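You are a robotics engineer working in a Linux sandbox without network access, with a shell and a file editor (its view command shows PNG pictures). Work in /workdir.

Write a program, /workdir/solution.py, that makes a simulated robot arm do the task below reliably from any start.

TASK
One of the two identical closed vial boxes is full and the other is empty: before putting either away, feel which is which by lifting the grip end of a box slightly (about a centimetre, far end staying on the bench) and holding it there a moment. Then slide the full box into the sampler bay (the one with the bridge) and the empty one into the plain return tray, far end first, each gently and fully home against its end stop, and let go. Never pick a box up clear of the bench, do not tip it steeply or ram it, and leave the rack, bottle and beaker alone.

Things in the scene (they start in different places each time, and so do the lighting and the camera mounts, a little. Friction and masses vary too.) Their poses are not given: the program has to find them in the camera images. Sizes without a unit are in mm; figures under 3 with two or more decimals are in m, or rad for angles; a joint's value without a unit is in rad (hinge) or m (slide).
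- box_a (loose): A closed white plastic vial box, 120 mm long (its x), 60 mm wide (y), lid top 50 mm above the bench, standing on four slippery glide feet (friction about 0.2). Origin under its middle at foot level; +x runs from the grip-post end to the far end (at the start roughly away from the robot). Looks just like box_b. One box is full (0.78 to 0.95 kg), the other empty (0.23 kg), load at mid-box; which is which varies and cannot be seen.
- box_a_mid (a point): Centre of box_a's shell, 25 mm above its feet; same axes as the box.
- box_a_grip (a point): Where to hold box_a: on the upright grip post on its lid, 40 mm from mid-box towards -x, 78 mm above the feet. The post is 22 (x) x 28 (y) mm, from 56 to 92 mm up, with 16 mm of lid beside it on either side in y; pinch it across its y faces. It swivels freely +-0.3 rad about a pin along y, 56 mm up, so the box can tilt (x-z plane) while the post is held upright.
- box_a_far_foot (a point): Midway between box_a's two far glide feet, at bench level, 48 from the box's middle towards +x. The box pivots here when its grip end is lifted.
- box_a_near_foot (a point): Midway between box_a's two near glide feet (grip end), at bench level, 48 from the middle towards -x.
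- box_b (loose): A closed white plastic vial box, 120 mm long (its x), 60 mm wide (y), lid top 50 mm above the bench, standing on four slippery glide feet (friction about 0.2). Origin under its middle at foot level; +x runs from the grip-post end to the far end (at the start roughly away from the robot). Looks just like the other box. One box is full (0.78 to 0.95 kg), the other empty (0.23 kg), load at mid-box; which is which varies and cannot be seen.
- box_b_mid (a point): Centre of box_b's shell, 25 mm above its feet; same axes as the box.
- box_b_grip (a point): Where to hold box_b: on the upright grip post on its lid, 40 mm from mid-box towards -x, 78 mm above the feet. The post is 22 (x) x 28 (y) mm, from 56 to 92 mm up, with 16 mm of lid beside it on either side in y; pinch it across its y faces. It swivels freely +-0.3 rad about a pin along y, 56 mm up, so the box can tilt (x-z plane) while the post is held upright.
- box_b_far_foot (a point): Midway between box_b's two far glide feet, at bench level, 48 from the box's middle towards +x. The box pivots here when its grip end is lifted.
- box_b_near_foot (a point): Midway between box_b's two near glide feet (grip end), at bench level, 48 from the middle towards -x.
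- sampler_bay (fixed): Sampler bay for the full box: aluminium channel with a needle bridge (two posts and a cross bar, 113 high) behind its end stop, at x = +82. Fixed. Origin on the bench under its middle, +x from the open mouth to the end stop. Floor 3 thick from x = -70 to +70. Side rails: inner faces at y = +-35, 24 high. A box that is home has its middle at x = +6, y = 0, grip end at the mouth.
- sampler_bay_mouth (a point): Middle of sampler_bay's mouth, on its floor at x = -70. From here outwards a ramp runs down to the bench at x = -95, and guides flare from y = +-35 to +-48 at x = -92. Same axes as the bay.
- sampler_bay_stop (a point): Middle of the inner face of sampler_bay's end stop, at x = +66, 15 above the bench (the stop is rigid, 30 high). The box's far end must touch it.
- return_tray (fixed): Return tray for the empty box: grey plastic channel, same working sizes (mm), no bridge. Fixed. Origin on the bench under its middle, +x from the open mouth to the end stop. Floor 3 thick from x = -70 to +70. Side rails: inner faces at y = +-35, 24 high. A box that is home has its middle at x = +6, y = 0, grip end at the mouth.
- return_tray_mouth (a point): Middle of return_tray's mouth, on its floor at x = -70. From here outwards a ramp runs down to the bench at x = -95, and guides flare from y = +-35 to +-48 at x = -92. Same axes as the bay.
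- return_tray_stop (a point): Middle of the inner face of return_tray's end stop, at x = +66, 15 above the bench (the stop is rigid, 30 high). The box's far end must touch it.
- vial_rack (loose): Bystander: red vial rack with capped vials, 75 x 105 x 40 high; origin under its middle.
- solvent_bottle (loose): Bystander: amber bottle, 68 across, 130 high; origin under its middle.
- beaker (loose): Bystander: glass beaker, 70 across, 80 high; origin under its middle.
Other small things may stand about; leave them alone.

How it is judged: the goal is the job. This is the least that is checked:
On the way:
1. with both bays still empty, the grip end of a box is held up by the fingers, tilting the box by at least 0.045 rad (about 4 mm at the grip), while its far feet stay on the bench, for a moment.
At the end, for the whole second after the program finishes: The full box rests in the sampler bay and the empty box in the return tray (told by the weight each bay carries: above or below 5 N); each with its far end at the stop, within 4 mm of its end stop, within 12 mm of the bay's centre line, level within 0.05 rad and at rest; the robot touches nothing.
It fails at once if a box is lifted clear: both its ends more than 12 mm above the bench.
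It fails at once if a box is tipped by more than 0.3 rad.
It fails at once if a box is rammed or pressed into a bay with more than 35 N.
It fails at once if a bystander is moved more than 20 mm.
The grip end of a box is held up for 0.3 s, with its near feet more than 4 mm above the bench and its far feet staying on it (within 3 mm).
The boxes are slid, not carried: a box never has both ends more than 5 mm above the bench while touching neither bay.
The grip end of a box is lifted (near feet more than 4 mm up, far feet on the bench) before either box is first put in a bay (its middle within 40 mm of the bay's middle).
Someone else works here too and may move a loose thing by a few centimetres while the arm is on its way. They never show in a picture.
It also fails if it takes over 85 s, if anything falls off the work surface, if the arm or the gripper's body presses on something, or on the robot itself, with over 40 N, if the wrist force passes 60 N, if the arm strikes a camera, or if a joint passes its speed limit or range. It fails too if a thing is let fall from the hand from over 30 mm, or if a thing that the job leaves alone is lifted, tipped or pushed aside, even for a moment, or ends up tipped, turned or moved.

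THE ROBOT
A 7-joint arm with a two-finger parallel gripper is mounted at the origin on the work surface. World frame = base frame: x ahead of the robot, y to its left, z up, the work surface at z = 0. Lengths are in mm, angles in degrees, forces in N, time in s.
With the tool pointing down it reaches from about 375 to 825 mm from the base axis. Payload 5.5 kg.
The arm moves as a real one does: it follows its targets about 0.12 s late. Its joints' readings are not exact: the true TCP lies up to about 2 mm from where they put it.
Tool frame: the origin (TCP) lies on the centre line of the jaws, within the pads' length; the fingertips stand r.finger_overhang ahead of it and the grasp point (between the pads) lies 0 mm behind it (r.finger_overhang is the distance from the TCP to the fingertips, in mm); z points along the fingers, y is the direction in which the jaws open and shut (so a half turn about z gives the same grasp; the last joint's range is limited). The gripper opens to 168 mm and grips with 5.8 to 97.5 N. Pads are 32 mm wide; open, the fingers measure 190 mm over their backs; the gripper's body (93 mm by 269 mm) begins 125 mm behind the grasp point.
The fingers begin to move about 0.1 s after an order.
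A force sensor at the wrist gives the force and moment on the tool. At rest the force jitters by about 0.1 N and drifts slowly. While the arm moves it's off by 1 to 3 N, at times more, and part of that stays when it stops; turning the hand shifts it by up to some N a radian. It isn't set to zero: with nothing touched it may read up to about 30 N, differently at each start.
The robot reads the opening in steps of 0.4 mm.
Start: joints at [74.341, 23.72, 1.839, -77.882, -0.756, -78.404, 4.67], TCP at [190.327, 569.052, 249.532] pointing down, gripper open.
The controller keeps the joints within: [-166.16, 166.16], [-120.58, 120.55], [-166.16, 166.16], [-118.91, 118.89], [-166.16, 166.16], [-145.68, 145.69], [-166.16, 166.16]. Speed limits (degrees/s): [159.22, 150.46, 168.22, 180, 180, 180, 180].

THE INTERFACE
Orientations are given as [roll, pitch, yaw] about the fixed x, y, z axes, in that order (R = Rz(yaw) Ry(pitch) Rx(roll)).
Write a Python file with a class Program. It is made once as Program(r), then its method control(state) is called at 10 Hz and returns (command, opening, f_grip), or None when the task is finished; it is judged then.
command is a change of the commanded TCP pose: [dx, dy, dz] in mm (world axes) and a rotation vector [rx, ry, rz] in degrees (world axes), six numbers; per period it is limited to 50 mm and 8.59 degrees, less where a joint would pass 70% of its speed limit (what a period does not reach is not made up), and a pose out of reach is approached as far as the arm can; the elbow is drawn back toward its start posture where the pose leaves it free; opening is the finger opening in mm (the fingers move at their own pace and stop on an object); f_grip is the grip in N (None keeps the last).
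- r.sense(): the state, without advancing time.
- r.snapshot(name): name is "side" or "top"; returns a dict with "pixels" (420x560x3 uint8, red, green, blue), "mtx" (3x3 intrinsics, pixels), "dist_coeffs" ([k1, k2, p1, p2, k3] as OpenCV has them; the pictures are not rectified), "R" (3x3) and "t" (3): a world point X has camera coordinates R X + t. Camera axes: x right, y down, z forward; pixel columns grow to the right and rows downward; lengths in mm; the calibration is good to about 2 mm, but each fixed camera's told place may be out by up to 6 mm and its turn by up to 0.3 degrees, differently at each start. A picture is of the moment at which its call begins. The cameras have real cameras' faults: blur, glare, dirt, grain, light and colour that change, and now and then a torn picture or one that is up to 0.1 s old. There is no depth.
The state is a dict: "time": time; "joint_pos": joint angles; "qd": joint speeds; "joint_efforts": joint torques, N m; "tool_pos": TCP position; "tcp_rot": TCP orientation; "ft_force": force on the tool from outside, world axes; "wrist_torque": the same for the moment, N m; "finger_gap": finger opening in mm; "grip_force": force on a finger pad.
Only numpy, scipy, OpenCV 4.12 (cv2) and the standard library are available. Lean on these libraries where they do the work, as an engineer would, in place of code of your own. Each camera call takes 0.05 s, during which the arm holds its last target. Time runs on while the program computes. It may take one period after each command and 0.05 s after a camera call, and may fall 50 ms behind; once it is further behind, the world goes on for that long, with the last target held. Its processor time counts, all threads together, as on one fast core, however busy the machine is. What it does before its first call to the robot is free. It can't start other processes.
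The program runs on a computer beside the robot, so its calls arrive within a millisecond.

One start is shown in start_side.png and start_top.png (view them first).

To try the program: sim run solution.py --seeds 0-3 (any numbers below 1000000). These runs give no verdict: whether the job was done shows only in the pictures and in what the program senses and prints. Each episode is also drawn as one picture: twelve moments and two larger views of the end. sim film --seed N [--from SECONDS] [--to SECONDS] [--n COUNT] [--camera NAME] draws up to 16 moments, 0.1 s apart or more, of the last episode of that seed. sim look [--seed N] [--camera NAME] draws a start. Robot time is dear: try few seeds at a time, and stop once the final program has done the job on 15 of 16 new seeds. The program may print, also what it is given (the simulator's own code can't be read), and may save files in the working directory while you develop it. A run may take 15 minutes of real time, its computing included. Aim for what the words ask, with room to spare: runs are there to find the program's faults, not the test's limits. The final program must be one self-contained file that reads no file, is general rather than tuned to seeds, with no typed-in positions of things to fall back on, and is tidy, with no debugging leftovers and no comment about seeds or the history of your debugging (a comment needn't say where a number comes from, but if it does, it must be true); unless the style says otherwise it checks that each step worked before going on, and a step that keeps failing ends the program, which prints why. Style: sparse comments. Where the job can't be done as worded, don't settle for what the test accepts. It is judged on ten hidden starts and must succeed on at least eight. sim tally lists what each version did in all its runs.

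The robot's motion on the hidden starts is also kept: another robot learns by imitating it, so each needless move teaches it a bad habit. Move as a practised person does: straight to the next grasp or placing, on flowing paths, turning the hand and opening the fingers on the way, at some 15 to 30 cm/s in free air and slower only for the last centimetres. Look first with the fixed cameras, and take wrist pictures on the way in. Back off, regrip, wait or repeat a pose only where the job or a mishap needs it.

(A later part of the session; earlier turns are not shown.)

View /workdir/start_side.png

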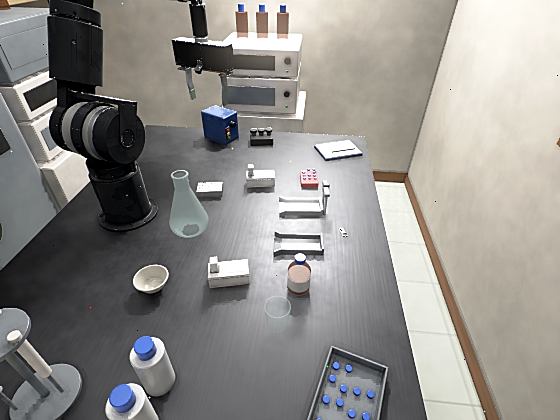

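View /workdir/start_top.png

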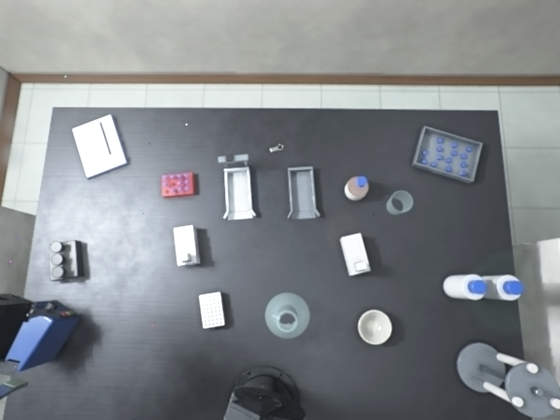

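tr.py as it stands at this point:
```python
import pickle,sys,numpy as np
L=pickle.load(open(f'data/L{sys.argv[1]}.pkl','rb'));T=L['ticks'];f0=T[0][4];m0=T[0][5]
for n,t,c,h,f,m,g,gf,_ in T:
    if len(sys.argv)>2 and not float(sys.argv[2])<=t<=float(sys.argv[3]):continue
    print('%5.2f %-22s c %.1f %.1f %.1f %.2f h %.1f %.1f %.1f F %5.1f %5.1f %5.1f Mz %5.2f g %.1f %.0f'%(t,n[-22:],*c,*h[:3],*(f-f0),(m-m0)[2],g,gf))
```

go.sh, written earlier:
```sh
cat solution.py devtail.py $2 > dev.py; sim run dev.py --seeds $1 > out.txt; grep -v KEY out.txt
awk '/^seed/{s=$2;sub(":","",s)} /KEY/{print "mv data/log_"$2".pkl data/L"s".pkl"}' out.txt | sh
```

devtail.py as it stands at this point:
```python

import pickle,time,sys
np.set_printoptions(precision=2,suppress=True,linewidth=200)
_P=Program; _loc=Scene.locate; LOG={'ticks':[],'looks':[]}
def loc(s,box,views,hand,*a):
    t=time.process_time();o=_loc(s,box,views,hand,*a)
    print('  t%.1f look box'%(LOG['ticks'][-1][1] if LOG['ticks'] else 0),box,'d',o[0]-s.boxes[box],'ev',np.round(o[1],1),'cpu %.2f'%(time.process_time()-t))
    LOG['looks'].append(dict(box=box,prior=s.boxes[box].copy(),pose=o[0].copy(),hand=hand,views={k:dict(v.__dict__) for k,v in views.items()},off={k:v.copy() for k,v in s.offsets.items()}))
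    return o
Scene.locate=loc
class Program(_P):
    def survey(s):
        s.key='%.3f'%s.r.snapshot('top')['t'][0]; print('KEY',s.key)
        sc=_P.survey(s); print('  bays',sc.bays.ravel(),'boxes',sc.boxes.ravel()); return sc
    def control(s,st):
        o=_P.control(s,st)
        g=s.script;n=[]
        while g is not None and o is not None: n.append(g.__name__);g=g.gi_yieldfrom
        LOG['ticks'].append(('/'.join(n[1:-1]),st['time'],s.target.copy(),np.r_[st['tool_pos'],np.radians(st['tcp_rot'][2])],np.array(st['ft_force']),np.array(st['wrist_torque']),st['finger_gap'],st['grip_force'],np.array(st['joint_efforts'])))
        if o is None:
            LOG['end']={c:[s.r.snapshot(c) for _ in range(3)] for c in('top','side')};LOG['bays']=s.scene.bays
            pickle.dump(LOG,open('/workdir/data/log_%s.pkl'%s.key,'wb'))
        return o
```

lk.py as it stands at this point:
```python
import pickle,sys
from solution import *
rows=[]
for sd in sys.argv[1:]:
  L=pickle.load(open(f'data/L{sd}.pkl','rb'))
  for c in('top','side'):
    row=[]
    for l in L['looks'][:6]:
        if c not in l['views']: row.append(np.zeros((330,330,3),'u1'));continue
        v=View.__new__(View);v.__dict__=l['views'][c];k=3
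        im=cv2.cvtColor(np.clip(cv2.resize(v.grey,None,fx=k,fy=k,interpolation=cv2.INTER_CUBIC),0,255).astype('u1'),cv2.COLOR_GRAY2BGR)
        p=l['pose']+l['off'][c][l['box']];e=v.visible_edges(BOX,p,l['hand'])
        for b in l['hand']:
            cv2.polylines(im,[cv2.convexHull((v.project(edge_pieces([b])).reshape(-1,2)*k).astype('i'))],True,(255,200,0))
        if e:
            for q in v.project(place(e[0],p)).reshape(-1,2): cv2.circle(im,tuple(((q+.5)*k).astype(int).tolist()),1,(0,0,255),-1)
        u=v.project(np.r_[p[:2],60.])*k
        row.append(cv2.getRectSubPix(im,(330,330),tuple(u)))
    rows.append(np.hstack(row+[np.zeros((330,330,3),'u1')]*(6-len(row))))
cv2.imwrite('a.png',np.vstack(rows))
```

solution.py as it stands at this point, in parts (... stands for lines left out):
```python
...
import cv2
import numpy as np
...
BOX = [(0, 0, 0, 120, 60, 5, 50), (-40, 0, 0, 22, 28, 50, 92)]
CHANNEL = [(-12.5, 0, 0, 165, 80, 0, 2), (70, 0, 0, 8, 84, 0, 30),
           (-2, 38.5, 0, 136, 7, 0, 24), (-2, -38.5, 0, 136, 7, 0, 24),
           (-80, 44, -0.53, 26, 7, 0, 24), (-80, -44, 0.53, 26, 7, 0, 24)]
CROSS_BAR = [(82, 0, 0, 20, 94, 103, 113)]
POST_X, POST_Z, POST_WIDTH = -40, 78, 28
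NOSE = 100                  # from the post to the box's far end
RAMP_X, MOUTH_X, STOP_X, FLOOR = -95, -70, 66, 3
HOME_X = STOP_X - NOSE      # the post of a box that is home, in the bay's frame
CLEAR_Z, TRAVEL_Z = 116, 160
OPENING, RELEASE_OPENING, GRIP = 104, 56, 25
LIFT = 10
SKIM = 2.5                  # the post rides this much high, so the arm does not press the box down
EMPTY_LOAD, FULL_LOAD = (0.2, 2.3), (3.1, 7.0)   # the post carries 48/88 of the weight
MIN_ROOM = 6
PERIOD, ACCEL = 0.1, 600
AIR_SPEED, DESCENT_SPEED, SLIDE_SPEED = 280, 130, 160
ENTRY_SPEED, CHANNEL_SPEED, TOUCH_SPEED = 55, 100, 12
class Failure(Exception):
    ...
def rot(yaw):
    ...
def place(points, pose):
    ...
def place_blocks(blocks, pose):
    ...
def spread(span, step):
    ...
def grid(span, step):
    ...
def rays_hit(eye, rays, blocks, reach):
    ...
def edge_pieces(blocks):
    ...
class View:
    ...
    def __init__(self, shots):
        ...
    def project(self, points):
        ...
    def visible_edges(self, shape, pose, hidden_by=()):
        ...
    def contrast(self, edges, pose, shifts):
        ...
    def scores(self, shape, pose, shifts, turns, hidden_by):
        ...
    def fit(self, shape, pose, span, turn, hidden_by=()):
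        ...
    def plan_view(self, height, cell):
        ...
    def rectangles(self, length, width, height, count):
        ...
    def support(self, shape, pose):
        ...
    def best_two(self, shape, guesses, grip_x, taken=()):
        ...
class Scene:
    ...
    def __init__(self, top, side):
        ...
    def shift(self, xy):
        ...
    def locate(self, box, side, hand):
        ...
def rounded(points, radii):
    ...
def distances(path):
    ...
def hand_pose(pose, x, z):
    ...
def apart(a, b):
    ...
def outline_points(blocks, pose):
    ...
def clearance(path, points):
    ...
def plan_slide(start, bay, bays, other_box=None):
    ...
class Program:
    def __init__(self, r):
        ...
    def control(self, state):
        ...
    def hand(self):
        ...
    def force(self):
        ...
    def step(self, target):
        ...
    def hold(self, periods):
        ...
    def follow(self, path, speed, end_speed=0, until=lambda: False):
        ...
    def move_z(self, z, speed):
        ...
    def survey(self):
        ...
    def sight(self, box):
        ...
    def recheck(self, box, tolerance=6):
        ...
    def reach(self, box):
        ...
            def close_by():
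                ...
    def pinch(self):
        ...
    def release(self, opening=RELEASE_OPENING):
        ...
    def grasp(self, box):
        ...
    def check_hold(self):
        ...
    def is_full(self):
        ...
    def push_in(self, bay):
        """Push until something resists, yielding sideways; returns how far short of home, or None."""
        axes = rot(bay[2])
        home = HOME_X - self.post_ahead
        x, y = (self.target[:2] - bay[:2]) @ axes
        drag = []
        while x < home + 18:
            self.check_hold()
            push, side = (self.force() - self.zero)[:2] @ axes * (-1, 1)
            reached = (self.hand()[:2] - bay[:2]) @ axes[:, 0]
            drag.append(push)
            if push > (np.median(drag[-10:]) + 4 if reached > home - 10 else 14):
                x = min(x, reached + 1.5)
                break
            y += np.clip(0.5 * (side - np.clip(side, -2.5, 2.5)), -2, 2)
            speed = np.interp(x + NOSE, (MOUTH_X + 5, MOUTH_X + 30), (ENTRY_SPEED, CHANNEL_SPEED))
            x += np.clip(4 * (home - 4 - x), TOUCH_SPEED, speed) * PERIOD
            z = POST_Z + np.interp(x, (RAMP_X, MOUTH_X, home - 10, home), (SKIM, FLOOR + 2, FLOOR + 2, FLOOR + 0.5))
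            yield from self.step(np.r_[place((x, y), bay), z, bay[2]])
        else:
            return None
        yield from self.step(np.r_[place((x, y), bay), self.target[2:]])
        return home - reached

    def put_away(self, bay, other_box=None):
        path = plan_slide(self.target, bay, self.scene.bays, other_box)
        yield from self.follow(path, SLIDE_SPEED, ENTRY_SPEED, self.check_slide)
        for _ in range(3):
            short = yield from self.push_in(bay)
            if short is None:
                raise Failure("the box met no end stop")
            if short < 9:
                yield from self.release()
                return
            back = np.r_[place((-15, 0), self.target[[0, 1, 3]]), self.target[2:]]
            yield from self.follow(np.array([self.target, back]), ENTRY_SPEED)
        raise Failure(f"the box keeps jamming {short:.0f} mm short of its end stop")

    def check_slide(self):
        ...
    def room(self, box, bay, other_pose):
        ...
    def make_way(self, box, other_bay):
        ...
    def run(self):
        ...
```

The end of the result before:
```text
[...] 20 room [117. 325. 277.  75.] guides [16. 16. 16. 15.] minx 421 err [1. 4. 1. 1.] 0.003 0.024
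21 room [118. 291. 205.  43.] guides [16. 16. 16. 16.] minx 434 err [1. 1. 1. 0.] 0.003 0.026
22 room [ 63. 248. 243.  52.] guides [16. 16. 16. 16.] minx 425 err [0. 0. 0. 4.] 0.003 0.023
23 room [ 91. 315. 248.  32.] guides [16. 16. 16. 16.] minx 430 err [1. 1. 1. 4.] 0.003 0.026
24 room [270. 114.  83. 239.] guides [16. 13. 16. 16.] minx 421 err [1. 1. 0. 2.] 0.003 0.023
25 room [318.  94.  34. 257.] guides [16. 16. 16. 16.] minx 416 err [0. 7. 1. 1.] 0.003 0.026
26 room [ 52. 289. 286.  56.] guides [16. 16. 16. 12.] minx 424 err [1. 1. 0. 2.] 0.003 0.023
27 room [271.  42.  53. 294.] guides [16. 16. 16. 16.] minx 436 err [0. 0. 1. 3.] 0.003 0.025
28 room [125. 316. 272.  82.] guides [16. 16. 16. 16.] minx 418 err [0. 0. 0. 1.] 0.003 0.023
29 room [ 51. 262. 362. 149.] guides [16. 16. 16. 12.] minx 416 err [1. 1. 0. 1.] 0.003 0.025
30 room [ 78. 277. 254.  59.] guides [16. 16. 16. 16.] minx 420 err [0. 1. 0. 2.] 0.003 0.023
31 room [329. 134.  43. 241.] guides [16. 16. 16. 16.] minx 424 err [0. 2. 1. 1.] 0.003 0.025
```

```bash
cd /workdir; python3 - <<'E'
s=open('devtail.py').read()
i=s.index('def loc(');j=s.index('Scene.locate=loc')
s=s[:i]+'''def loc(s,box,side,hand):
    o=_loc(s,box,side,hand)
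    if apart(o,s.boxes[box])>5: print('  t%.1f look box'%(LOG['ticks'][-1][1] if LOG['ticks'] else 0),box,LOG['ticks'][-1][0],'d',o-s.boxes[box])
    LOG['looks'].append(dict(box=box,pose=o.copy(),hand=hand,views={'side':dict(side.__dict__)},off={'side':s.side_offsets.copy()}))
    return o
_si=Scene.__init__
def si(s,top,side):
    LOG['start']={'top':dict(top.__dict__),'side':dict(side.__dict__)};_si(s,top,side)
Scene.__init__=si
'''+s[j:]
s=s.replace("; print('  bays',sc.bays.ravel(),'boxes',sc.boxes.ravel())","")
s=s.replace("    def control(s","""    def push_in(s,bay):
        o=yield from _P.push_in(s,bay); LOG.setdefault('short',[]).append((o,((s.target[:2]-bay[:2])@rot(bay[2]))[1])); return o
    def control(s""")
open('devtail.py','w').write(s)
E
cat > ev.py <<'E'
import pickle,sys
from solution import *
np.set_printoptions(precision=1,suppress=True,linewidth=220)
ims=[]
for sd in sys.argv[1:]:
    L=pickle.load(open(f'data/L{sd}.pkl','rb'));T=L['ticks'];out=[];cur=None;z=None
    for n,t,c,h,f,m,g,gf,_ in T:
        if g>45:z=f
        if 'put_away' in n and g<30:
            if cur is None: cur=[];out.append(cur)
            cur.append(np.r_[f-z,h[:2]])
        elif 'put_away' not in n: cur=None
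    lift=[h[2]-78 for n,t,c,h,*_ in T if 'is_full/hold' in n]
    s='%s lift %.1f |'%(sd,np.median(lift))
    for o in map(np.array,out):
        b=np.linalg.norm(L['bays'][:,:2]-o[-1,3:],axis=1).argmin()
        s+=' %s load %.1f Fmax %s |'%(('samp','tray')[b],-np.median(o[:,2]),np.r_[abs(o[:,:2]).max(0),o[:,2].max()])
    v0=View.__new__(View);v0.__dict__=L['start']['side'];v=View(L['end']['side']);e=[]
    for b in L['bays']:
        p=v0.fit(CHANNEL,b,16,0)[0];q=v.fit(BOX,np.r_[place((6,0),p),p[2]],20,0,place_blocks(CHANNEL[1:],p))[0]
        e.append(6-((q-p)[:2]@rot(p[2]))[0])
    print(s,'short,lat',np.array(L.get('short',[]),float).ravel(),'seen gap',np.array(e))
    u=v.project(np.r_[L['bays'][:,:2].mean(0),40.])
    im=cv2.resize(cv2.getRectSubPix(np.mean([x['pixels'] for x in L['end']['side']],0).astype('u1')[...,::-1].copy(),(90,100),tuple(u)),None,fx=4.5,fy=4.5,interpolation=cv2.INTER_CUBIC);cv2.putText(im,sd,(5,25),0,.8,(0,0,255),2);ims.append(im)
while len(ims)%4: ims.append(ims[0]*0)
cv2.imwrite('b.png',np.vstack([np.hstack(ims[i:i+4]) for i in range(0,len(ims),4)]))
E
sh go.sh 2-5; python3 ev.py 2 3 4 5
```

View /workdir/b.png

```text
seed 2: ran (20.99 s, 0.14 s of it while the program computed)
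  peaks (forces smoothed over 0.04 s; joint_speed as a share of its limit): {'wrist_N': 9.09, 'joint_speed': 0.16}
  printed:
    The grip end weighs 4.7 N: this box is full.
    Both boxes are home.
seed 3: ran (19.08 s, 0.13 s of it while the program computed)
  peaks (forces smoothed over 0.04 s; joint_speed as a share of its limit): {'wrist_N': 10.86, 'joint_speed': 0.16}
  printed:
    The grip end weighs 1.2 N: this box is empty.
    Both boxes are home.
seed 4: ran (21.67 s, 0.12 s of it while the program computed)
  peaks (forces smoothed over 0.04 s; joint_speed as a share of its limit): {'wrist_N': 12.26, 'joint_speed': 0.15}
  printed:
    The grip end weighs 5.5 N: this box is full.
    Both boxes are home.
seed 5: ran (19.58 s, 0.13 s of it while the program computed)
  peaks (forces smoothed over 0.04 s; joint_speed as a share of its limit): {'wrist_N': 9.0, 'joint_speed': 0.15}
  printed:
    The grip end weighs 4.7 N: this box is full.
    Both boxes are home.
seed 2 drawn, picture: /workdir/pics/film_38_2.png
seed 3 drawn, picture: /workdir/pics/film_38_3.png
seed 4 drawn, picture: /workdir/pics/film_38_4.png
seed 5 drawn, picture: /workdir/pics/film_38_5.png
4 run
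2 lift 10.7 | samp load 4.2 Fmax [ 7.9  3.6 -1.5] | tray load 1.1 Fmax [8.7 2.2 1.9] | short,lat [ 0.8  0.  -1.5 -0. ] seen gap [-3.4 -0.5]
3 lift 10.6 | tray load 1.0 Fmax [10.9  2.6  2.9] | samp load 3.7 Fmax [9.1 4.1 0.6] | short,lat [ 0.8  0.  -1.4  0. ] seen gap [-0.7 -3.4]
4 lift 10.7 | samp load 4.2 Fmax [13.2  3.7  0.4] | tray load 1.1 Fmax [8.  2.1 1.6] | short,lat [-4.8 -0.  -0.2 -0.1] seen gap [-0.1 -1.7]
5 lift 10.7 | samp load 4.1 Fmax [ 9.1  3.7 -0.7] | tray load 0.8 Fmax [7.6 2.6 1.7] | short,lat [-1.9  0.  -0.9  0. ] seen gap [-6.8  2.2]
```

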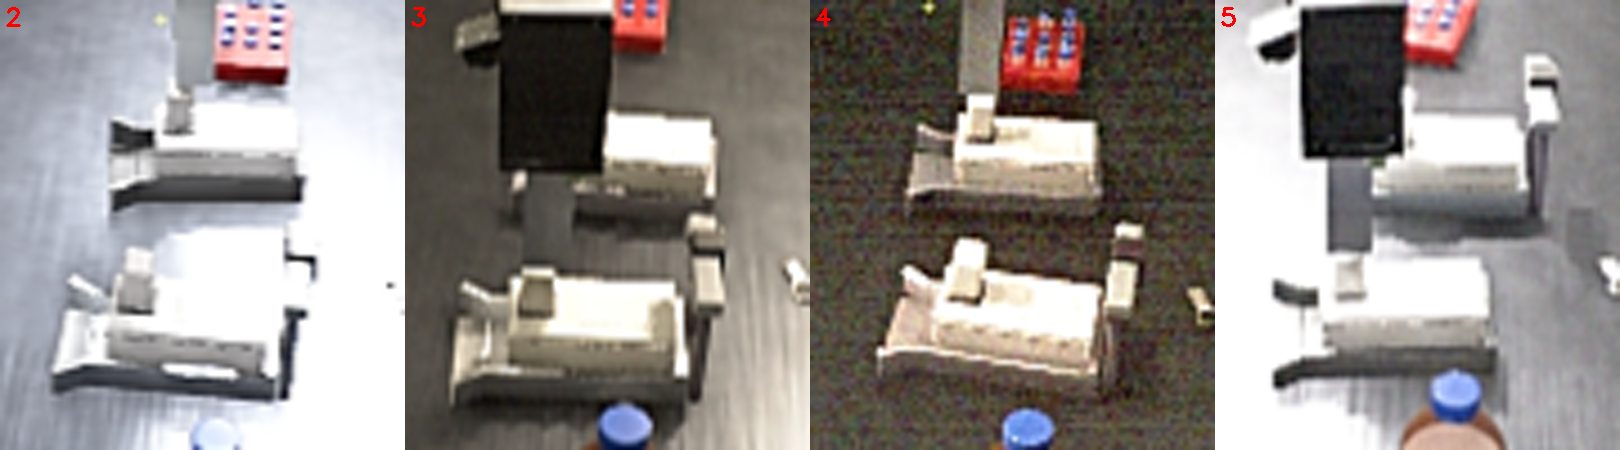

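```bash
cd /workdir; python3 tr.py 4 10.2 12; python3 - <<'E'
s=open('solution.py').read()
i=s.index('        drag = []');j=s.index('    def put_away')
s=s[:i]+'''        drag, touched = [], False
        for _ in range(100):
            self.check_hold()
            push, side = (self.force() - self.zero)[:2] @ axes * (-1, 1)
            reached = (self.hand()[:2] - bay[:2]) @ axes[:, 0]
            if reached > home + 16:
                break
            on_the_way = reached < home - 10
            if on_the_way or not drag:
                drag.append(min(push, 8))
            limit = 14 if on_the_way else np.median(drag[-10:]) + 4
            if touched and push > limit - 1:
                return home - reached
            touched = push > limit
            y += np.clip(0.5 * (side - np.clip(side, -2.5, 2.5)), -2, 2)
            if touched:
                x = min(x, reached + 2)
            else:
                speed = np.interp(x + NOSE, (MOUTH_X + 5, MOUTH_X + 30), (ENTRY_SPEED, CHANNEL_SPEED))
                x += np.clip(4 * (home - 4 - x), TOUCH_SPEED, speed) * PERIOD
            rise = np.interp(x, (RAMP_X, MOUTH_X, home - 10, home), (SKIM, FLOOR + 2, FLOOR + 2, FLOOR + 0.5))
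            yield from self.step(np.r_[place((x, y), bay), POST_Z + rise, bay[2]])
        raise Failure("the box met no end stop")

'''+s[j:]
s=s.replace('''            if short is None:
                raise Failure("the box met no end stop")
''','').replace("how far short of home, or None.","how far short of home.")
open('solution.py','w').write(s)
E
cat > inj1.py <<'E'
_Q=Program
class Program(_Q):
    def survey(s):
        sc=_Q.survey(s); sc.bays[0,1]+=11; sc.bays[1,1]-=11; sc.bays[1,2]+=.04; return sc
    def grasp(s,b):
        s.scene.boxes[b]+=(28,-26,.15) if b else (-25,30,-.15)
        yield from _Q.grasp(s,b)
E
cat > inj2.py <<'E'
_Q=Program
class Program(_Q):
    n=0;m=0
    def room(s,*a):
        s.n+=1; return 0 if s.n in(2,3,4) else _Q.room(s,*a)
    def pinch(s):
        s.m+=1
        if s.m==1: yield from s.follow(np.array([s.target,s.target+(-18,20,0,0)]),80)
        return (yield from _Q.pinch(s))
E
sh go.sh 6 inj1.py; sh go.sh 9 inj2.py; python3 ev.py 6 9; python3 tr.py 6 | grep -v put_away/follow
```

```text
10.22 t_away/push_in/push_in c 626.7 -87.5 81.5 -0.09 h 624.3 -87.0 82.0 F  -0.9   2.0  -4.2 Mz  0.11 g 27.9 25
10.32 t_away/push_in/push_in c 627.9 -87.6 81.5 -0.09 h 625.5 -87.2 82.0 F  -1.0   1.7  -4.7 Mz  0.10 g 27.9 25
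10.42 t_away/push_in/push_in c 629.1 -87.7 81.5 -0.09 h 626.7 -87.3 82.0 F  -1.2   1.9  -4.6 Mz  0.10 g 27.9 25
10.52 t_away/push_in/push_in c 630.3 -87.9 81.5 -0.09 h 627.9 -87.4 82.0 F  -1.1   1.7  -4.7 Mz  0.09 g 27.9 25
10.62 t_away/push_in/push_in c 631.5 -88.0 81.5 -0.09 h 628.6 -87.6 82.0 F  -4.0   1.4  -3.6 Mz  0.16 g 27.9 25
10.72 t_away/push_in/push_in c 630.3 -87.9 81.5 -0.09 h 628.8 -87.7 81.8 F  -8.2   1.4  -1.7 Mz  0.20 g 27.9 25
10.82 put_away/release/hold  c 630.3 -87.9 81.5 -0.09 h 628.8 -87.9 81.5 F -10.5   1.6  -1.0 Mz  0.25 g 27.9 25
10.92 put_away/release/hold  c 630.3 -87.9 81.5 -0.09 h 628.8 -88.0 81.4 F -12.7   2.2   0.3 Mz  0.26 g 27.9 25
11.02 grasp/reach/follow     c 630.3 -87.9 87.5 -0.09 h 629.4 -87.7 81.3 F  -1.0   1.9  -0.3 Mz  0.11 g 41.5 0
11.17 grasp/reach/follow     c 630.3 -87.9 99.5 -0.09 h 630.3 -87.5 81.5 F  -0.2   1.4  -0.5 Mz  0.11 g 55.4 0
11.27 grasp/reach/follow     c 630.0 -88.1 117.5 -0.09 h 629.9 -87.6 85.3 F   0.3   1.5  -1.4 Mz  0.11 g 55.8 0
11.37 grasp/reach/follow     c 624.9 -92.3 140.3 -0.09 h 628.6 -87.5 96.9 F  -1.3   2.1  -1.8 Mz  0.11 g 56.2 0
11.47 grasp/reach/follow     c 608.1 -106.0 157.0 -0.10 h 629.4 -88.0 115.5 F   1.6   2.2  -1.4 Mz  0.11 g 56.2 0
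11.57 grasp/reach/follow     c 586.7 -123.6 160.0 -0.12 h 625.9 -91.4 136.6 F   1.6   2.4  -0.6 Mz  0.10 g 56.2 0
11.67 grasp/reach/follow     c 565.1 -141.4 160.0 -0.13 h 616.7 -101.5 155.1 F   3.4   3.4   2.2 Mz  0.11 g 56.2 0
11.77 grasp/reach/follow     c 543.5 -159.1 160.0 -0.14 h 595.0 -118.5 163.0 F   0.0   2.0   0.7 Mz  0.12 g 69.4 0
11.87 grasp/reach/follow     c 521.9 -176.9 160.0 -0.15 h 570.9 -137.4 163.9 F  -0.7   0.8   1.0 Mz  0.12 g 90.3 0
11.97 grasp/reach/follow     c 500.2 -194.6 160.0 -0.17 h 548.7 -155.5 163.5 F   0.5   1.2   1.4 Mz  0.11 g 102.4 0
seed 6: ran (21.96 s, 0.11 s of it while the program computed)
  peaks (forces smoothed over 0.04 s; joint_speed as a share of its limit): {'wrist_N': 19.55, 'joint_speed': 0.18}
  printed:
      t2.0 look box 0 grasp/grasp/reach/follow d [ 25.5  -29.5    0.13]
      t2.0 look box 0 grasp/grasp/reach/follow d [ 24.5  -29.5    0.13]
    The grip end weighs 1.4 N: this box is empty.
      t12.1 look box 1 grasp/grasp/reach/follow d [-28.    26.    -0.15]
      t12.1 look box 1 grasp/grasp/reach/follow d [-28.    26.    -0.14]
    Both boxes are home.
seed 6 drawn, picture: /workdir/pics/film_39_6.png
1 run
seed 9: ran (28.82 s, 0.12 s of it while the program computed)
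  peaks (forces smoothed over 0.04 s; joint_speed as a share of its limit): {'wrist_N': 13.38, 'joint_speed': 0.27}
  printed:
      t3.9 look box 1 grasp/pinch/pinch/hold d [-2.5  16.5  -0.21]
      t3.9 look box 1 grasp/pinch/pinch/hold d [-2.5  16.5  -0.21]
    The grip end weighs 1.5 N: this box is empty.
    Both boxes are home.
seed 9 drawn, picture: /workdir/pics/film_40_9.png
1 run
6 lift 10.7 | tray load 0.4 Fmax [17.4 11.   8.7] | samp load 3.8 Fmax [16.4  9.8  5. ] | short,lat [ 1.   6.7 -4.3 -7.5] seen gap [0.1 1.5]
9 lift 10.6 | samp load 3.6 Fmax [14.2  3.2  1.6] | tray load 1.0 Fmax [10.8  3.3  8.3] | short,lat [ 0.4 -0.  -1.2 -0. ] seen gap [-6.4 -0.5]
 0.00 asp/grasp/reach/follow c 193.6 564.2 249.0 1.23 h 190.2 568.8 249.0 F   0.0   0.0   0.0 Mz  0.00 g 167.7 0
 0.56 asp/grasp/reach/follow c 200.4 555.0 249.0 1.18 h 190.2 568.8 249.0 F  -0.1   0.3  -0.0 Mz  0.03 g 167.7 0
 0.66 asp/grasp/reach/follow c 210.5 541.2 249.0 1.11 h 191.9 566.5 249.2 F  -0.8   1.4  -0.3 Mz  0.01 g 167.7 0
 0.76 asp/grasp/reach/follow c 224.1 522.7 249.0 1.02 h 198.1 557.4 248.7 F  -2.0   0.7   1.6 Mz -0.05 g 154.1 0
 0.86 asp/grasp/reach/follow c 239.9 501.2 248.9 0.91 h 208.9 542.9 249.0 F   0.1   0.7   0.5 Mz -0.12 g 133.2 0
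 0.96 asp/grasp/reach/follow c 255.7 479.8 247.1 0.81 h 222.2 525.3 249.5 F  -0.8   1.6  -0.8 Mz -0.20 g 111.9 0
 1.06 asp/grasp/reach/follow c 271.3 458.6 242.6 0.70 h 237.7 504.6 249.6 F   0.1  -0.4  -0.9 Mz -0.29 g 105.0 0
 1.16 asp/grasp/reach/follow c 286.6 437.8 235.5 0.60 h 254.0 483.1 248.3 F   2.0  -0.1   1.1 Mz -0.39 g 104.2 0
 1.26 asp/grasp/reach/follow c 301.5 417.5 226.4 0.50 h 269.7 462.0 244.5 F   2.0  -1.6   1.6 Mz -0.47 g 103.9 0
 1.36 asp/grasp/reach/follow c 316.4 397.2 216.9 0.40 h 285.1 441.2 237.9 F   1.6  -0.9   0.5 Mz -0.55 g 103.9 0
 1.46 asp/grasp/reach/follow c 331.3 377.0 207.5 0.30 h 300.0 420.7 229.2 F   1.7   0.0   0.8 Mz -0.63 g 103.9 0
 1.56 asp/grasp/reach/follow c 346.2 356.8 198.1 0.20 h 314.7 400.4 219.7 F   1.1  -2.1   1.5 Mz -0.71 g 103.9 0
 1.66 asp/grasp/reach/follow c 361.0 336.5 188.6 0.10 h 329.6 380.4 211.3 F  -0.5  -1.3   0.6 Mz -0.77 g 103.9 0
 1.76 asp/grasp/reach/follow c 375.9 316.3 179.1 0.00 h 344.7 360.5 203.2 F   1.0  -1.0   0.6 Mz -0.82 g 103.9 0
 1.86 asp/grasp/reach/follow c 389.3 298.1 167.0 -0.09 h 359.7 340.5 194.0 F   0.2  -1.3  -0.1 Mz -0.90 g 103.9 0
 1.96 asp/grasp/reach/follow c 398.7 285.3 152.5 -0.15 h 374.5 320.6 184.1 F   0.5  -1.8  -0.4 Mz -0.93 g 103.9 0
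 2.06 asp/grasp/reach/follow c 404.9 276.4 145.3 -0.13 h 388.3 302.4 172.5 F   1.1  -2.5   0.3 Mz -0.98 g 103.9 0
 2.26 asp/grasp/reach/follow c 411.0 267.6 138.1 -0.12 h 400.1 282.7 153.2 F  -0.3  -0.8  -0.3 Mz -1.03 g 103.9 0
 2.36 asp/grasp/reach/follow c 417.1 258.8 131.0 -0.10 h 405.6 277.5 148.4 F   0.2  -0.7   0.6 Mz -0.99 g 103.9 0
 2.46 asp/grasp/reach/follow c 423.3 249.9 123.8 -0.08 h 411.1 269.4 141.5 F   0.7  -1.6   0.4 Mz -0.98 g 103.9 0
 2.56 asp/grasp/reach/follow c 428.2 242.8 114.3 -0.07 h 417.1 260.4 134.2 F   1.1  -1.9   0.5 Mz -0.98 g 103.9 0
 2.66 asp/grasp/reach/follow c 429.9 240.3 101.8 -0.07 h 423.4 251.6 126.8 F   1.2  -1.5   1.4 Mz -0.97 g 103.9 0
 2.76 asp/grasp/reach/follow c 430.0 240.3 89.8 -0.07 h 428.9 244.4 117.7 F   1.5  -2.4   0.3 Mz -0.96 g 103.9 0
 2.86 asp/grasp/reach/follow c 430.0 240.3 82.1 -0.07 h 431.1 240.6 105.4 F   1.1  -2.2   0.3 Mz -0.97 g 103.9 0
 2.96 asp/grasp/reach/follow c 430.0 240.3 78.3 -0.07 h 430.1 240.1 92.5 F   0.3  -2.3  -1.2 Mz -0.98 g 103.9 0
 3.06 asp/grasp/reach/follow c 430.0 240.3 78.0 -0.07 h 429.0 240.3 83.3 F   0.7  -1.3  -0.7 Mz -0.97 g 103.9 0
 3.16 grasp/grasp/pinch/hold c 430.0 240.3 78.0 -0.07 h 429.0 240.7 79.0 F   0.7  -0.9  -0.5 Mz -0.98 g 103.9 0
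 3.26 grasp/grasp/pinch/hold c 430.0 240.3 78.0 -0.07 h 429.2 241.3 78.0 F   1.0  -1.5   0.0 Mz -0.97 g 103.9 0
 3.36 grasp/grasp/pinch/hold c 430.0 240.3 78.0 -0.07 h 429.2 241.2 77.3 F   1.0  -1.8   0.1 Mz -0.95 g 90.3 0
 3.46 grasp/grasp/pinch/hold c 430.0 240.3 78.0 -0.07 h 429.3 240.7 77.2 F   1.0  -1.7  -0.2 Mz -0.97 g 69.7 0
 3.56 grasp/grasp/pinch/hold c 430.0 240.3 78.0 -0.07 h 429.6 240.7 77.6 F   0.9  -1.9  -0.4 Mz -0.95 g 47.7 0
 3.66 is_full/move_z/follow  c 430.0 240.3 81.4 -0.07 h 429.9 240.7 78.2 F   1.0  -1.9  -0.4 Mz -1.00 g 27.9 26
 3.86 is_full/move_z/follow  c 430.0 240.3 84.8 -0.07 h 430.2 240.7 78.7 F   0.4  -1.4  -1.9 Mz -0.97 g 27.9 25
 3.96 is_full/move_z/follow  c 430.0 240.3 87.9 -0.07 h 430.8 240.6 80.5 F   2.4  -1.0  -2.1 Mz -0.97 g 27.9 25
 4.06 is_full/move_z/follow  c 430.0 240.3 88.0 -0.07 h 429.0 239.7 83.5 F   0.3  -1.8  -1.5 Mz -0.95 g 27.9 25
 4.16 is_full/hold           c 430.0 240.3 88.0 -0.07 h 429.5 240.1 87.1 F   1.1  -1.5  -1.1 Mz -0.98 g 27.9 25
 4.26 is_full/hold           c 430.0 240.3 88.0 -0.07 h 430.2 240.7 88.7 F   1.0  -1.6  -1.2 Mz -0.97 g 27.9 25
 4.36 is_full/hold           c 430.0 240.3 88.0 -0.07 h 430.2 240.7 88.6 F   0.6  -1.1  -1.0 Mz -0.97 g 27.9 25
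 4.46 is_full/hold           c 430.0 240.3 88.0 -0.07 h 430.4 240.8 88.4 F   0.6  -1.7  -1.5 Mz -0.98 g 27.9 25
 4.56 is_full/hold           c 430.0 240.3 88.0 -0.07 h 430.8 241.0 88.7 F   0.6  -1.9  -1.4 Mz -0.97 g 27.9 25
 4.66 is_full/hold           c 430.0 240.3 88.0 -0.07 h 431.2 241.3 89.1 F   0.4  -1.7  -1.4 Mz -0.98 g 27.9 25
 4.76 is_full/hold           c 430.0 240.3 88.0 -0.07 h 431.6 241.6 89.4 F   1.1  -1.5  -1.1 Mz -0.99 g 27.9 25
 4.86 is_full/hold           c 430.0 240.3 88.0 -0.07 h 431.1 241.3 89.2 F   1.0  -1.5  -1.4 Mz -0.96 g 27.9 25
 4.96 is_full/move_z/follow  c 430.0 240.3 84.0 -0.07 h 430.5 240.9 88.9 F   0.9  -1.3  -1.6 Mz -0.94 g 27.9 25
 5.06 is_full/move_z/follow  c 430.0 240.3 80.6 -0.07 h 429.8 240.5 88.4 F   1.3  -1.2  -1.1 Mz -0.96 g 27.9 25
 5.16 is_full/move_z/follow  c 430.0 240.3 80.5 -0.07 h 429.2 240.4 86.8 F   0.5  -1.6  -1.0 Mz -0.98 g 27.9 25
 7.56 t_away/push_in/push_in c 465.9 -96.5 80.5 -0.03 h 447.7 -93.8 82.2 F  -0.7  -4.5  -1.6 Mz -0.93 g 27.9 25
 7.66 t_away/push_in/push_in c 471.4 -96.7 80.5 -0.03 h 457.7 -99.3 81.9 F   1.4  -2.7  -0.6 Mz -0.98 g 27.9 25
 7.76 t_away/push_in/push_in c 476.9 -96.9 80.5 -0.03 h 465.0 -98.1 80.7 F   1.5  -2.2  -1.4 Mz -0.97 g 27.9 25
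 7.86 t_away/push_in/push_in c 482.4 -97.0 80.5 -0.03 h 470.4 -96.1 80.5 F   0.5  -1.1  -1.4 Mz -0.97 g 27.9 25
 7.96 t_away/push_in/push_in c 487.9 -97.2 80.5 -0.03 h 476.0 -95.1 81.0 F  -2.4   0.5   1.0 Mz -0.83 g 27.9 25
 8.06 t_away/push_in/push_in c 493.5 -95.4 80.5 -0.03 h 479.9 -94.1 80.8 F  -9.6   5.2   4.1 Mz -0.59 g 27.9 25
 8.16 t_away/push_in/push_in c 485.2 -93.1 80.5 -0.03 h 483.2 -93.2 80.2 F -16.5   9.1   8.3 Mz -0.36 g 27.9 25
 8.26 t_away/push_in/push_in c 490.7 -93.3 80.5 -0.03 h 488.0 -92.5 79.9 F   9.0  -0.9  -3.1 Mz -0.75 g 27.9 25
 8.36 t_away/push_in/push_in c 496.2 -93.3 80.5 -0.03 h 488.0 -92.3 80.0 F   1.0   1.1  -1.6 Mz -0.66 g 27.9 25
 8.46 t_away/push_in/push_in c 502.2 -93.4 80.5 -0.03 h 488.7 -91.8 80.2 F  -2.2   0.9  -0.5 Mz -0.78 g 27.9 25
 8.56 t_away/push_in/push_in c 509.4 -93.4 80.5 -0.03 h 495.5 -92.0 81.6 F  -1.0   1.4   0.4 Mz -0.79 g 27.9 25
 8.66 t_away/push_in/push_in c 517.8 -93.3 80.5 -0.03 h 503.4 -92.4 82.3 F  -0.7   1.5   0.4 Mz -0.72 g 27.9 25
 8.76 t_away/push_in/push_in c 527.7 -92.9 80.5 -0.03 h 509.8 -92.6 81.7 F  -1.5   2.2   0.3 Mz -0.69 g 27.9 25
 8.86 t_away/push_in/push_in c 537.7 -92.4 80.5 -0.03 h 517.5 -92.7 81.1 F  -1.8   2.4  -0.0 Mz -0.71 g 27.9 25
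 8.96 t_away/push_in/push_in c 547.7 -92.3 80.5 -0.03 h 527.2 -92.7 81.0 F  -1.0   1.7  -0.4 Mz -0.82 g 27.9 25
 9.06 t_away/push_in/push_in c 557.7 -92.6 80.5 -0.03 h 537.4 -92.6 81.0 F   0.2  -0.6  -0.4 Mz -0.92 g 27.9 25
 9.16 t_away/push_in/push_in c 567.7 -92.9 80.9 -0.03 h 547.4 -92.7 81.0 F   0.2  -1.5  -0.6 Mz -0.98 g 27.9 25
 9.26 t_away/push_in/push_in c 577.7 -93.2 81.9 -0.03 h 557.2 -92.8 81.1 F   0.2  -1.8  -1.6 Mz -0.96 g 27.9 25
 9.36 t_away/push_in/push_in c 587.7 -93.5 82.9 -0.03 h 567.0 -93.0 81.4 F   1.0  -1.7  -1.6 Mz -0.96 g 27.9 25
 9.46 t_away/push_in/push_in c 597.7 -93.8 83.0 -0.03 h 577.0 -93.2 82.3 F   0.1  -1.3  -1.1 Mz -0.96 g 27.9 25
 9.56 t_away/push_in/push_in c 606.7 -94.1 83.0 -0.03 h 587.1 -93.4 83.4 F   0.4  -1.9  -1.1 Mz -0.96 g 27.9 25
 9.66 t_away/push_in/push_in c 612.1 -94.2 83.0 -0.03 h 597.1 -93.6 83.7 F   1.0  -1.4  -1.4 Mz -0.98 g 27.9 25
 9.76 t_away/push_in/push_in c 615.4 -94.3 82.8 -0.03 h 605.8 -93.8 83.4 F   1.0  -1.7  -0.5 Mz -0.97 g 27.9 25
 9.86 t_away/push_in/push_in c 617.3 -94.4 82.5 -0.03 h 611.5 -93.9 82.8 F   0.9  -1.1  -1.3 Mz -0.97 g 27.9 25
 9.96 t_away/push_in/push_in c 618.5 -94.4 82.4 -0.03 h 614.7 -94.1 82.8 F   0.1  -1.4  -1.3 Mz -0.96 g 27.9 25
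10.06 t_away/push_in/push_in c 619.7 -94.5 82.2 -0.03 h 616.8 -94.2 83.0 F   0.3  -1.5  -1.0 Mz -0.97 g 27.9 25
10.16 t_away/push_in/push_in c 620.9 -94.5 82.0 -0.03 h 618.3 -94.2 83.2 F   0.6  -1.5  -0.8 Mz -0.97 g 27.9 25
10.26 t_away/push_in/push_in c 622.1 -94.5 81.8 -0.03 h 619.6 -94.2 83.1 F   0.7  -1.7  -0.9 Mz -0.95 g 27.9 25
10.36 t_away/push_in/push_in c 623.3 -94.6 81.6 -0.03 h 620.8 -94.2 82.8 F   0.1  -1.2  -0.9 Mz -0.96 g 27.9 25
10.46 t_away/push_in/push_in c 624.5 -94.6 81.5 -0.03 h 622.1 -94.3 82.5 F   0.3  -1.3  -1.1 Mz -0.96 g 27.9 25
10.56 t_away/push_in/push_in c 625.7 -94.7 81.5 -0.03 h 623.1 -94.3 82.2 F  -2.1  -0.8   0.0 Mz -0.98 g 27.9 25
10.66 t_away/push_in/push_in c 625.2 -94.6 81.5 -0.03 h 623.2 -94.1 81.8 F  -6.1  -0.0   1.7 Mz -1.00 g 27.9 25
10.76 put_away/release/hold  c 625.2 -94.6 81.5 -0.03 h 623.2 -94.0 81.5 F  -8.9   0.4   2.6 Mz -1.05 g 27.9 25
10.86 put_away/release/hold  c 625.2 -94.6 81.5 -0.03 h 623.3 -94.0 81.3 F -10.5   1.2   3.7 Mz -1.03 g 27.9 25
10.96 asp/grasp/reach/follow c 625.2 -94.6 87.5 -0.03 h 623.8 -94.3 81.2 F  -0.5  -1.4   0.0 Mz -0.95 g 41.5 0
11.11 asp/grasp/reach/follow c 625.2 -94.6 99.5 -0.03 h 624.2 -94.3 81.2 F   0.6  -1.5  -0.2 Mz -0.96 g 55.4 0
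11.21 asp/grasp/reach/follow c 625.0 -94.9 117.5 -0.03 h 624.5 -94.4 84.9 F   1.2  -1.8  -1.6 Mz -0.96 g 55.8 0
11.31 asp/grasp/reach/follow c 620.6 -99.9 140.3 -0.03 h 624.1 -94.3 96.8 F   1.1  -1.6  -1.8 Mz -0.96 g 56.2 0
11.41 asp/grasp/reach/follow c 606.4 -116.3 157.0 -0.02 h 624.7 -94.9 115.6 F   1.3  -0.4  -0.7 Mz -0.94 g 56.2 0
11.51 asp/grasp/reach/follow c 588.2 -137.2 160.0 -0.01 h 621.8 -99.3 136.9 F   2.8   0.0   2.0 Mz -0.95 g 56.2 0
11.61 asp/grasp/reach/follow c 569.9 -158.3 160.0 -0.00 h 614.1 -111.3 155.2 F   3.1   0.8   3.8 Mz -0.93 g 56.2 0
11.71 asp/grasp/reach/follow c 551.5 -179.4 160.0 0.00 h 597.7 -131.5 163.4 F   4.0  -1.3   2.2 Mz -0.92 g 69.4 0
11.81 asp/grasp/reach/follow c 533.1 -200.6 160.0 0.01 h 575.7 -153.7 164.2 F   1.0  -2.0   1.6 Mz -0.94 g 90.3 0
11.91 asp/grasp/reach/follow c 514.8 -221.7 160.0 0.02 h 556.7 -175.4 163.7 F   1.5  -2.1   0.3 Mz -0.95 g 102.4 0
12.01 asp/grasp/reach/follow c 497.8 -241.3 157.4 0.03 h 538.4 -196.6 163.5 F   0.4  -2.4   0.6 Mz -0.94 g 103.9 0
12.11 asp/grasp/reach/follow c 484.8 -256.2 148.8 0.04 h 520.4 -217.7 163.2 F   0.3  -1.9   0.9 Mz -0.94 g 103.9 0
12.21 asp/grasp/reach/follow c 475.9 -251.4 141.1 0.00 h 503.9 -237.8 161.0 F   0.3  -1.8   2.0 Mz -0.92 g 103.9 0
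12.41 asp/grasp/reach/follow c 467.1 -246.5 133.3 -0.03 h 485.7 -256.7 151.1 F   2.1  -1.4   1.6 Mz -0.90 g 103.9 0
12.51 asp/grasp/reach/follow c 458.2 -241.6 125.6 -0.06 h 478.7 -253.3 143.0 F   1.8  -1.8  -0.3 Mz -0.93 g 103.9 0
12.61 asp/grasp/reach/follow c 450.7 -237.5 116.2 -0.09 h 468.2 -247.4 134.5 F   1.2  -2.6  -0.1 Mz -0.95 g 103.9 0
12.71 asp/grasp/reach/follow c 447.4 -235.7 103.9 -0.10 h 459.8 -242.2 127.0 F  -0.7  -1.3   0.5 Mz -0.96 g 103.9 0
12.81 asp/grasp/reach/follow c 447.3 -235.6 91.4 -0.10 h 453.1 -238.1 118.4 F  -0.6  -1.1   0.7 Mz -0.98 g 103.9 0
12.91 asp/grasp/reach/follow c 447.3 -235.6 83.0 -0.10 h 449.8 -236.0 108.8 F  -0.2  -1.3   0.5 Mz -0.97 g 103.9 0
13.01 asp/grasp/reach/follow c 447.3 -235.6 78.7 -0.10 h 449.0 -235.8 97.2 F   0.4  -1.9  -0.6 Mz -0.98 g 103.9 0
13.11 asp/grasp/reach/follow c 447.3 -235.6 78.0 -0.10 h 447.5 -235.6 86.3 F   0.8  -1.6  -0.4 Mz -0.99 g 103.9 0
13.21 grasp/grasp/pinch/hold c 447.3 -235.6 78.0 -0.10 h 446.6 -235.3 79.9 F   1.1  -1.4  -1.3 Mz -0.99 g 103.9 0
13.31 grasp/grasp/pinch/hold c 447.3 -235.6 78.0 -0.10 h 447.1 -235.1 78.3 F   1.0  -2.1   0.3 Mz -0.98 g 103.9 0
13.41 grasp/grasp/pinch/hold c 447.3 -235.6 78.0 -0.10 h 447.5 -235.1 78.0 F   0.7  -1.9   0.1 Mz -0.97 g 90.3 0
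13.51 grasp/grasp/pinch/hold c 447.3 -235.6 78.0 -0.10 h 447.3 -235.0 77.7 F   0.9  -1.5  -0.1 Mz -0.98 g 69.7 0
13.61 grasp/grasp/pinch/hold c 447.3 -235.6 78.0 -0.10 h 447.1 -234.8 77.4 F   0.8  -1.6   0.0 Mz -0.98 g 47.7 0
15.96 t_away/push_in/push_in c 481.7 72.8 80.5 0.09 h 471.8 72.4 81.5 F   0.3  -0.1  -3.4 Mz -0.91 g 27.9 25
16.06 t_away/push_in/push_in c 487.2 73.3 80.5 0.09 h 476.5 73.7 80.0 F  -0.5  -1.8  -4.0 Mz -0.91 g 27.9 25
16.16 t_away/push_in/push_in c 492.7 73.8 80.5 0.09 h 480.5 74.6 80.1 F  -1.9  -1.4  -3.8 Mz -0.90 g 27.9 25
16.26 t_away/push_in/push_in c 498.1 74.3 80.5 0.09 h 486.5 75.2 81.0 F  -0.2  -1.5  -3.8 Mz -0.87 g 27.9 25
16.36 t_away/push_in/push_in c 503.6 74.8 80.5 0.09 h 492.3 75.0 81.3 F  -3.2  -2.8  -1.9 Mz -0.95 g 27.9 25
16.46 t_away/push_in/push_in c 509.2 74.2 80.5 0.09 h 495.8 74.3 80.9 F  -9.5  -7.5   1.4 Mz -1.16 g 27.9 25
16.56 t_away/push_in/push_in c 501.2 71.5 80.5 0.09 h 499.1 73.5 80.4 F -15.6 -11.4   5.0 Mz -1.34 g 27.9 25
16.66 t_away/push_in/push_in c 506.9 70.0 80.5 0.09 h 502.9 72.9 79.9 F  -8.6  -9.8   2.1 Mz -1.29 g 27.9 25
16.76 t_away/push_in/push_in c 512.5 69.9 80.5 0.09 h 503.2 71.9 79.9 F  -0.1  -5.7  -4.0 Mz -1.26 g 27.9 25
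16.86 t_away/push_in/push_in c 519.0 70.5 80.5 0.09 h 504.6 70.5 80.4 F  -8.2  -4.3   0.0 Mz -1.02 g 27.9 25
16.96 t_away/push_in/push_in c 526.7 71.2 80.5 0.09 h 511.2 70.1 81.4 F  -4.5  -4.1  -1.7 Mz -1.01 g 27.9 25
17.06 t_away/push_in/push_in c 535.8 72.0 80.5 0.09 h 519.3 70.0 81.9 F  -1.9  -1.6  -2.7 Mz -0.83 g 27.9 25
17.16 t_away/push_in/push_in c 545.8 72.9 80.5 0.09 h 527.0 69.8 81.7 F  -1.4  -1.9  -3.5 Mz -0.89 g 27.9 25
17.26 t_away/push_in/push_in c 555.8 73.8 80.5 0.09 h 535.4 71.0 81.3 F  -2.0  -1.7  -3.2 Mz -0.90 g 27.9 25
17.36 t_away/push_in/push_in c 565.7 74.6 80.5 0.09 h 544.8 73.1 80.9 F  -3.4  -4.9  -2.6 Mz -1.09 g 27.9 25
17.46 t_away/push_in/push_in c 575.7 75.2 80.5 0.09 h 554.5 73.6 80.7 F  -2.5  -5.3  -3.3 Mz -1.01 g 27.9 25
17.56 t_away/push_in/push_in c 585.7 75.8 81.4 0.09 h 564.5 74.3 80.7 F  -1.7  -5.3  -3.1 Mz -0.98 g 27.9 25
17.66 t_away/push_in/push_in c 595.7 76.7 82.4 0.09 h 574.4 75.0 80.8 F  -2.7  -4.8  -3.5 Mz -0.94 g 27.9 25
17.76 t_away/push_in/push_in c 605.6 77.6 83.0 0.09 h 584.5 75.7 81.5 F  -1.7  -4.5  -2.7 Mz -0.90 g 27.9 25
17.86 t_away/push_in/push_in c 615.6 78.0 83.0 0.09 h 594.7 76.6 82.6 F  -1.9  -5.7  -2.6 Mz -0.87 g 27.9 25
17.96 t_away/push_in/push_in c 622.7 77.9 83.0 0.09 h 604.7 77.4 83.5 F  -2.9  -6.1  -2.0 Mz -0.83 g 27.9 25
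18.06 t_away/push_in/push_in c 626.9 78.3 83.0 0.09 h 614.5 78.0 83.6 F  -1.5  -4.3  -1.8 Mz -0.82 g 27.9 25
18.16 t_away/push_in/push_in c 629.5 78.5 82.7 0.09 h 622.2 78.6 83.1 F  -0.0  -4.1  -3.6 Mz -0.83 g 27.9 25
18.26 t_away/push_in/push_in c 631.0 78.7 82.4 0.09 h 626.6 78.9 82.8 F  -0.2  -2.7  -3.9 Mz -0.87 g 27.9 25
18.36 t_away/push_in/push_in c 632.2 78.8 82.3 0.09 h 629.1 79.1 82.9 F  -0.8  -2.4  -3.8 Mz -0.86 g 27.9 25
18.46 t_away/push_in/push_in c 633.4 78.9 82.1 0.09 h 630.8 79.2 83.1 F  -0.6  -2.0  -4.0 Mz -0.87 g 27.9 25
18.56 t_away/push_in/push_in c 634.6 79.0 81.9 0.09 h 632.1 79.3 83.2 F  -0.1  -1.9  -3.9 Mz -0.87 g 27.9 25
18.66 t_away/push_in/push_in c 635.8 79.1 81.7 0.09 h 633.3 79.4 83.0 F  -0.4  -1.9  -3.7 Mz -0.88 g 27.9 25
18.76 t_away/push_in/push_in c 637.0 79.2 81.5 0.09 h 634.6 79.5 82.7 F  -0.2  -1.5  -3.9 Mz -0.87 g 27.9 25
18.86 t_away/push_in/push_in c 638.2 79.3 81.5 0.09 h 635.7 79.6 82.3 F  -0.5  -1.6  -3.9 Mz -0.90 g 27.9 25
18.96 t_away/push_in/push_in c 639.4 79.4 81.5 0.09 h 636.9 79.6 82.1 F  -0.7  -1.3  -4.2 Mz -0.90 g 27.9 25
19.06 t_away/push_in/push_in c 640.6 79.5 81.5 0.09 h 638.2 79.6 82.0 F  -0.6  -1.2  -3.9 Mz -0.89 g 27.9 25
19.16 t_away/push_in/push_in c 641.7 79.7 81.5 0.09 h 639.4 79.7 82.0 F  -0.7  -1.5  -3.8 Mz -0.90 g 27.9 25
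19.26 t_away/push_in/push_in c 642.9 79.8 81.5 0.09 h 640.6 79.8 82.0 F  -0.5  -1.4  -4.1 Mz -0.89 g 27.9 25
19.36 t_away/push_in/push_in c 644.1 79.9 81.5 0.09 h 641.4 79.8 82.0 F  -2.8  -2.1  -3.3 Mz -0.86 g 27.9 25
19.46 t_away/push_in/push_in c 643.5 79.8 81.5 0.09 h 641.5 79.7 81.7 F  -7.0  -2.6  -1.3 Mz -0.81 g 27.9 25
19.56 put_away/release/hold  c 643.5 79.8 81.5 0.09 h 641.6 79.6 81.5 F  -9.5  -3.0  -0.0 Mz -0.77 g 27.9 25
19.66 put_away/release/hold  c 643.5 79.8 81.5 0.09 h 641.5 79.5 81.3 F  -9.5  -2.6  -0.5 Mz -0.77 g 27.9 25
19.76 move_z/follow          c 643.5 79.8 87.5 0.09 h 642.4 79.5 81.7 F   0.4  -1.6   0.2 Mz -0.90 g 41.5 0
19.86 move_z/follow          c 643.5 79.8 99.5 0.09 h 642.8 79.7 82.0 F   0.8  -1.4  -0.5 Mz -0.92 g 53.9 0
19.96 move_z/follow          c 643.5 79.8 113.6 0.09 h 643.3 80.2 85.1 F   1.2  -0.9  -1.6 Mz -0.92 g 55.8 0
20.06 move_z/follow          c 643.5 79.8 123.5 0.09 h 642.8 80.2 95.9 F   0.8  -0.3  -0.6 Mz -0.92 g 56.2 0
20.16 move_z/follow          c 643.5 79.8 129.2 0.09 h 644.4 80.2 111.4 F   1.6  -1.1   1.4 Mz -0.90 g 56.2 0
20.26 move_z/follow          c 643.5 79.8 131.0 0.09 h 645.4 80.3 124.0 F   0.6  -1.1   1.3 Mz -0.91 g 56.2 0
20.36                        c 643.5 79.8 131.0 0.09 h 645.1 80.3 130.3 F   0.6  -1.3   0.7 Mz -0.90 g 56.2 0
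```

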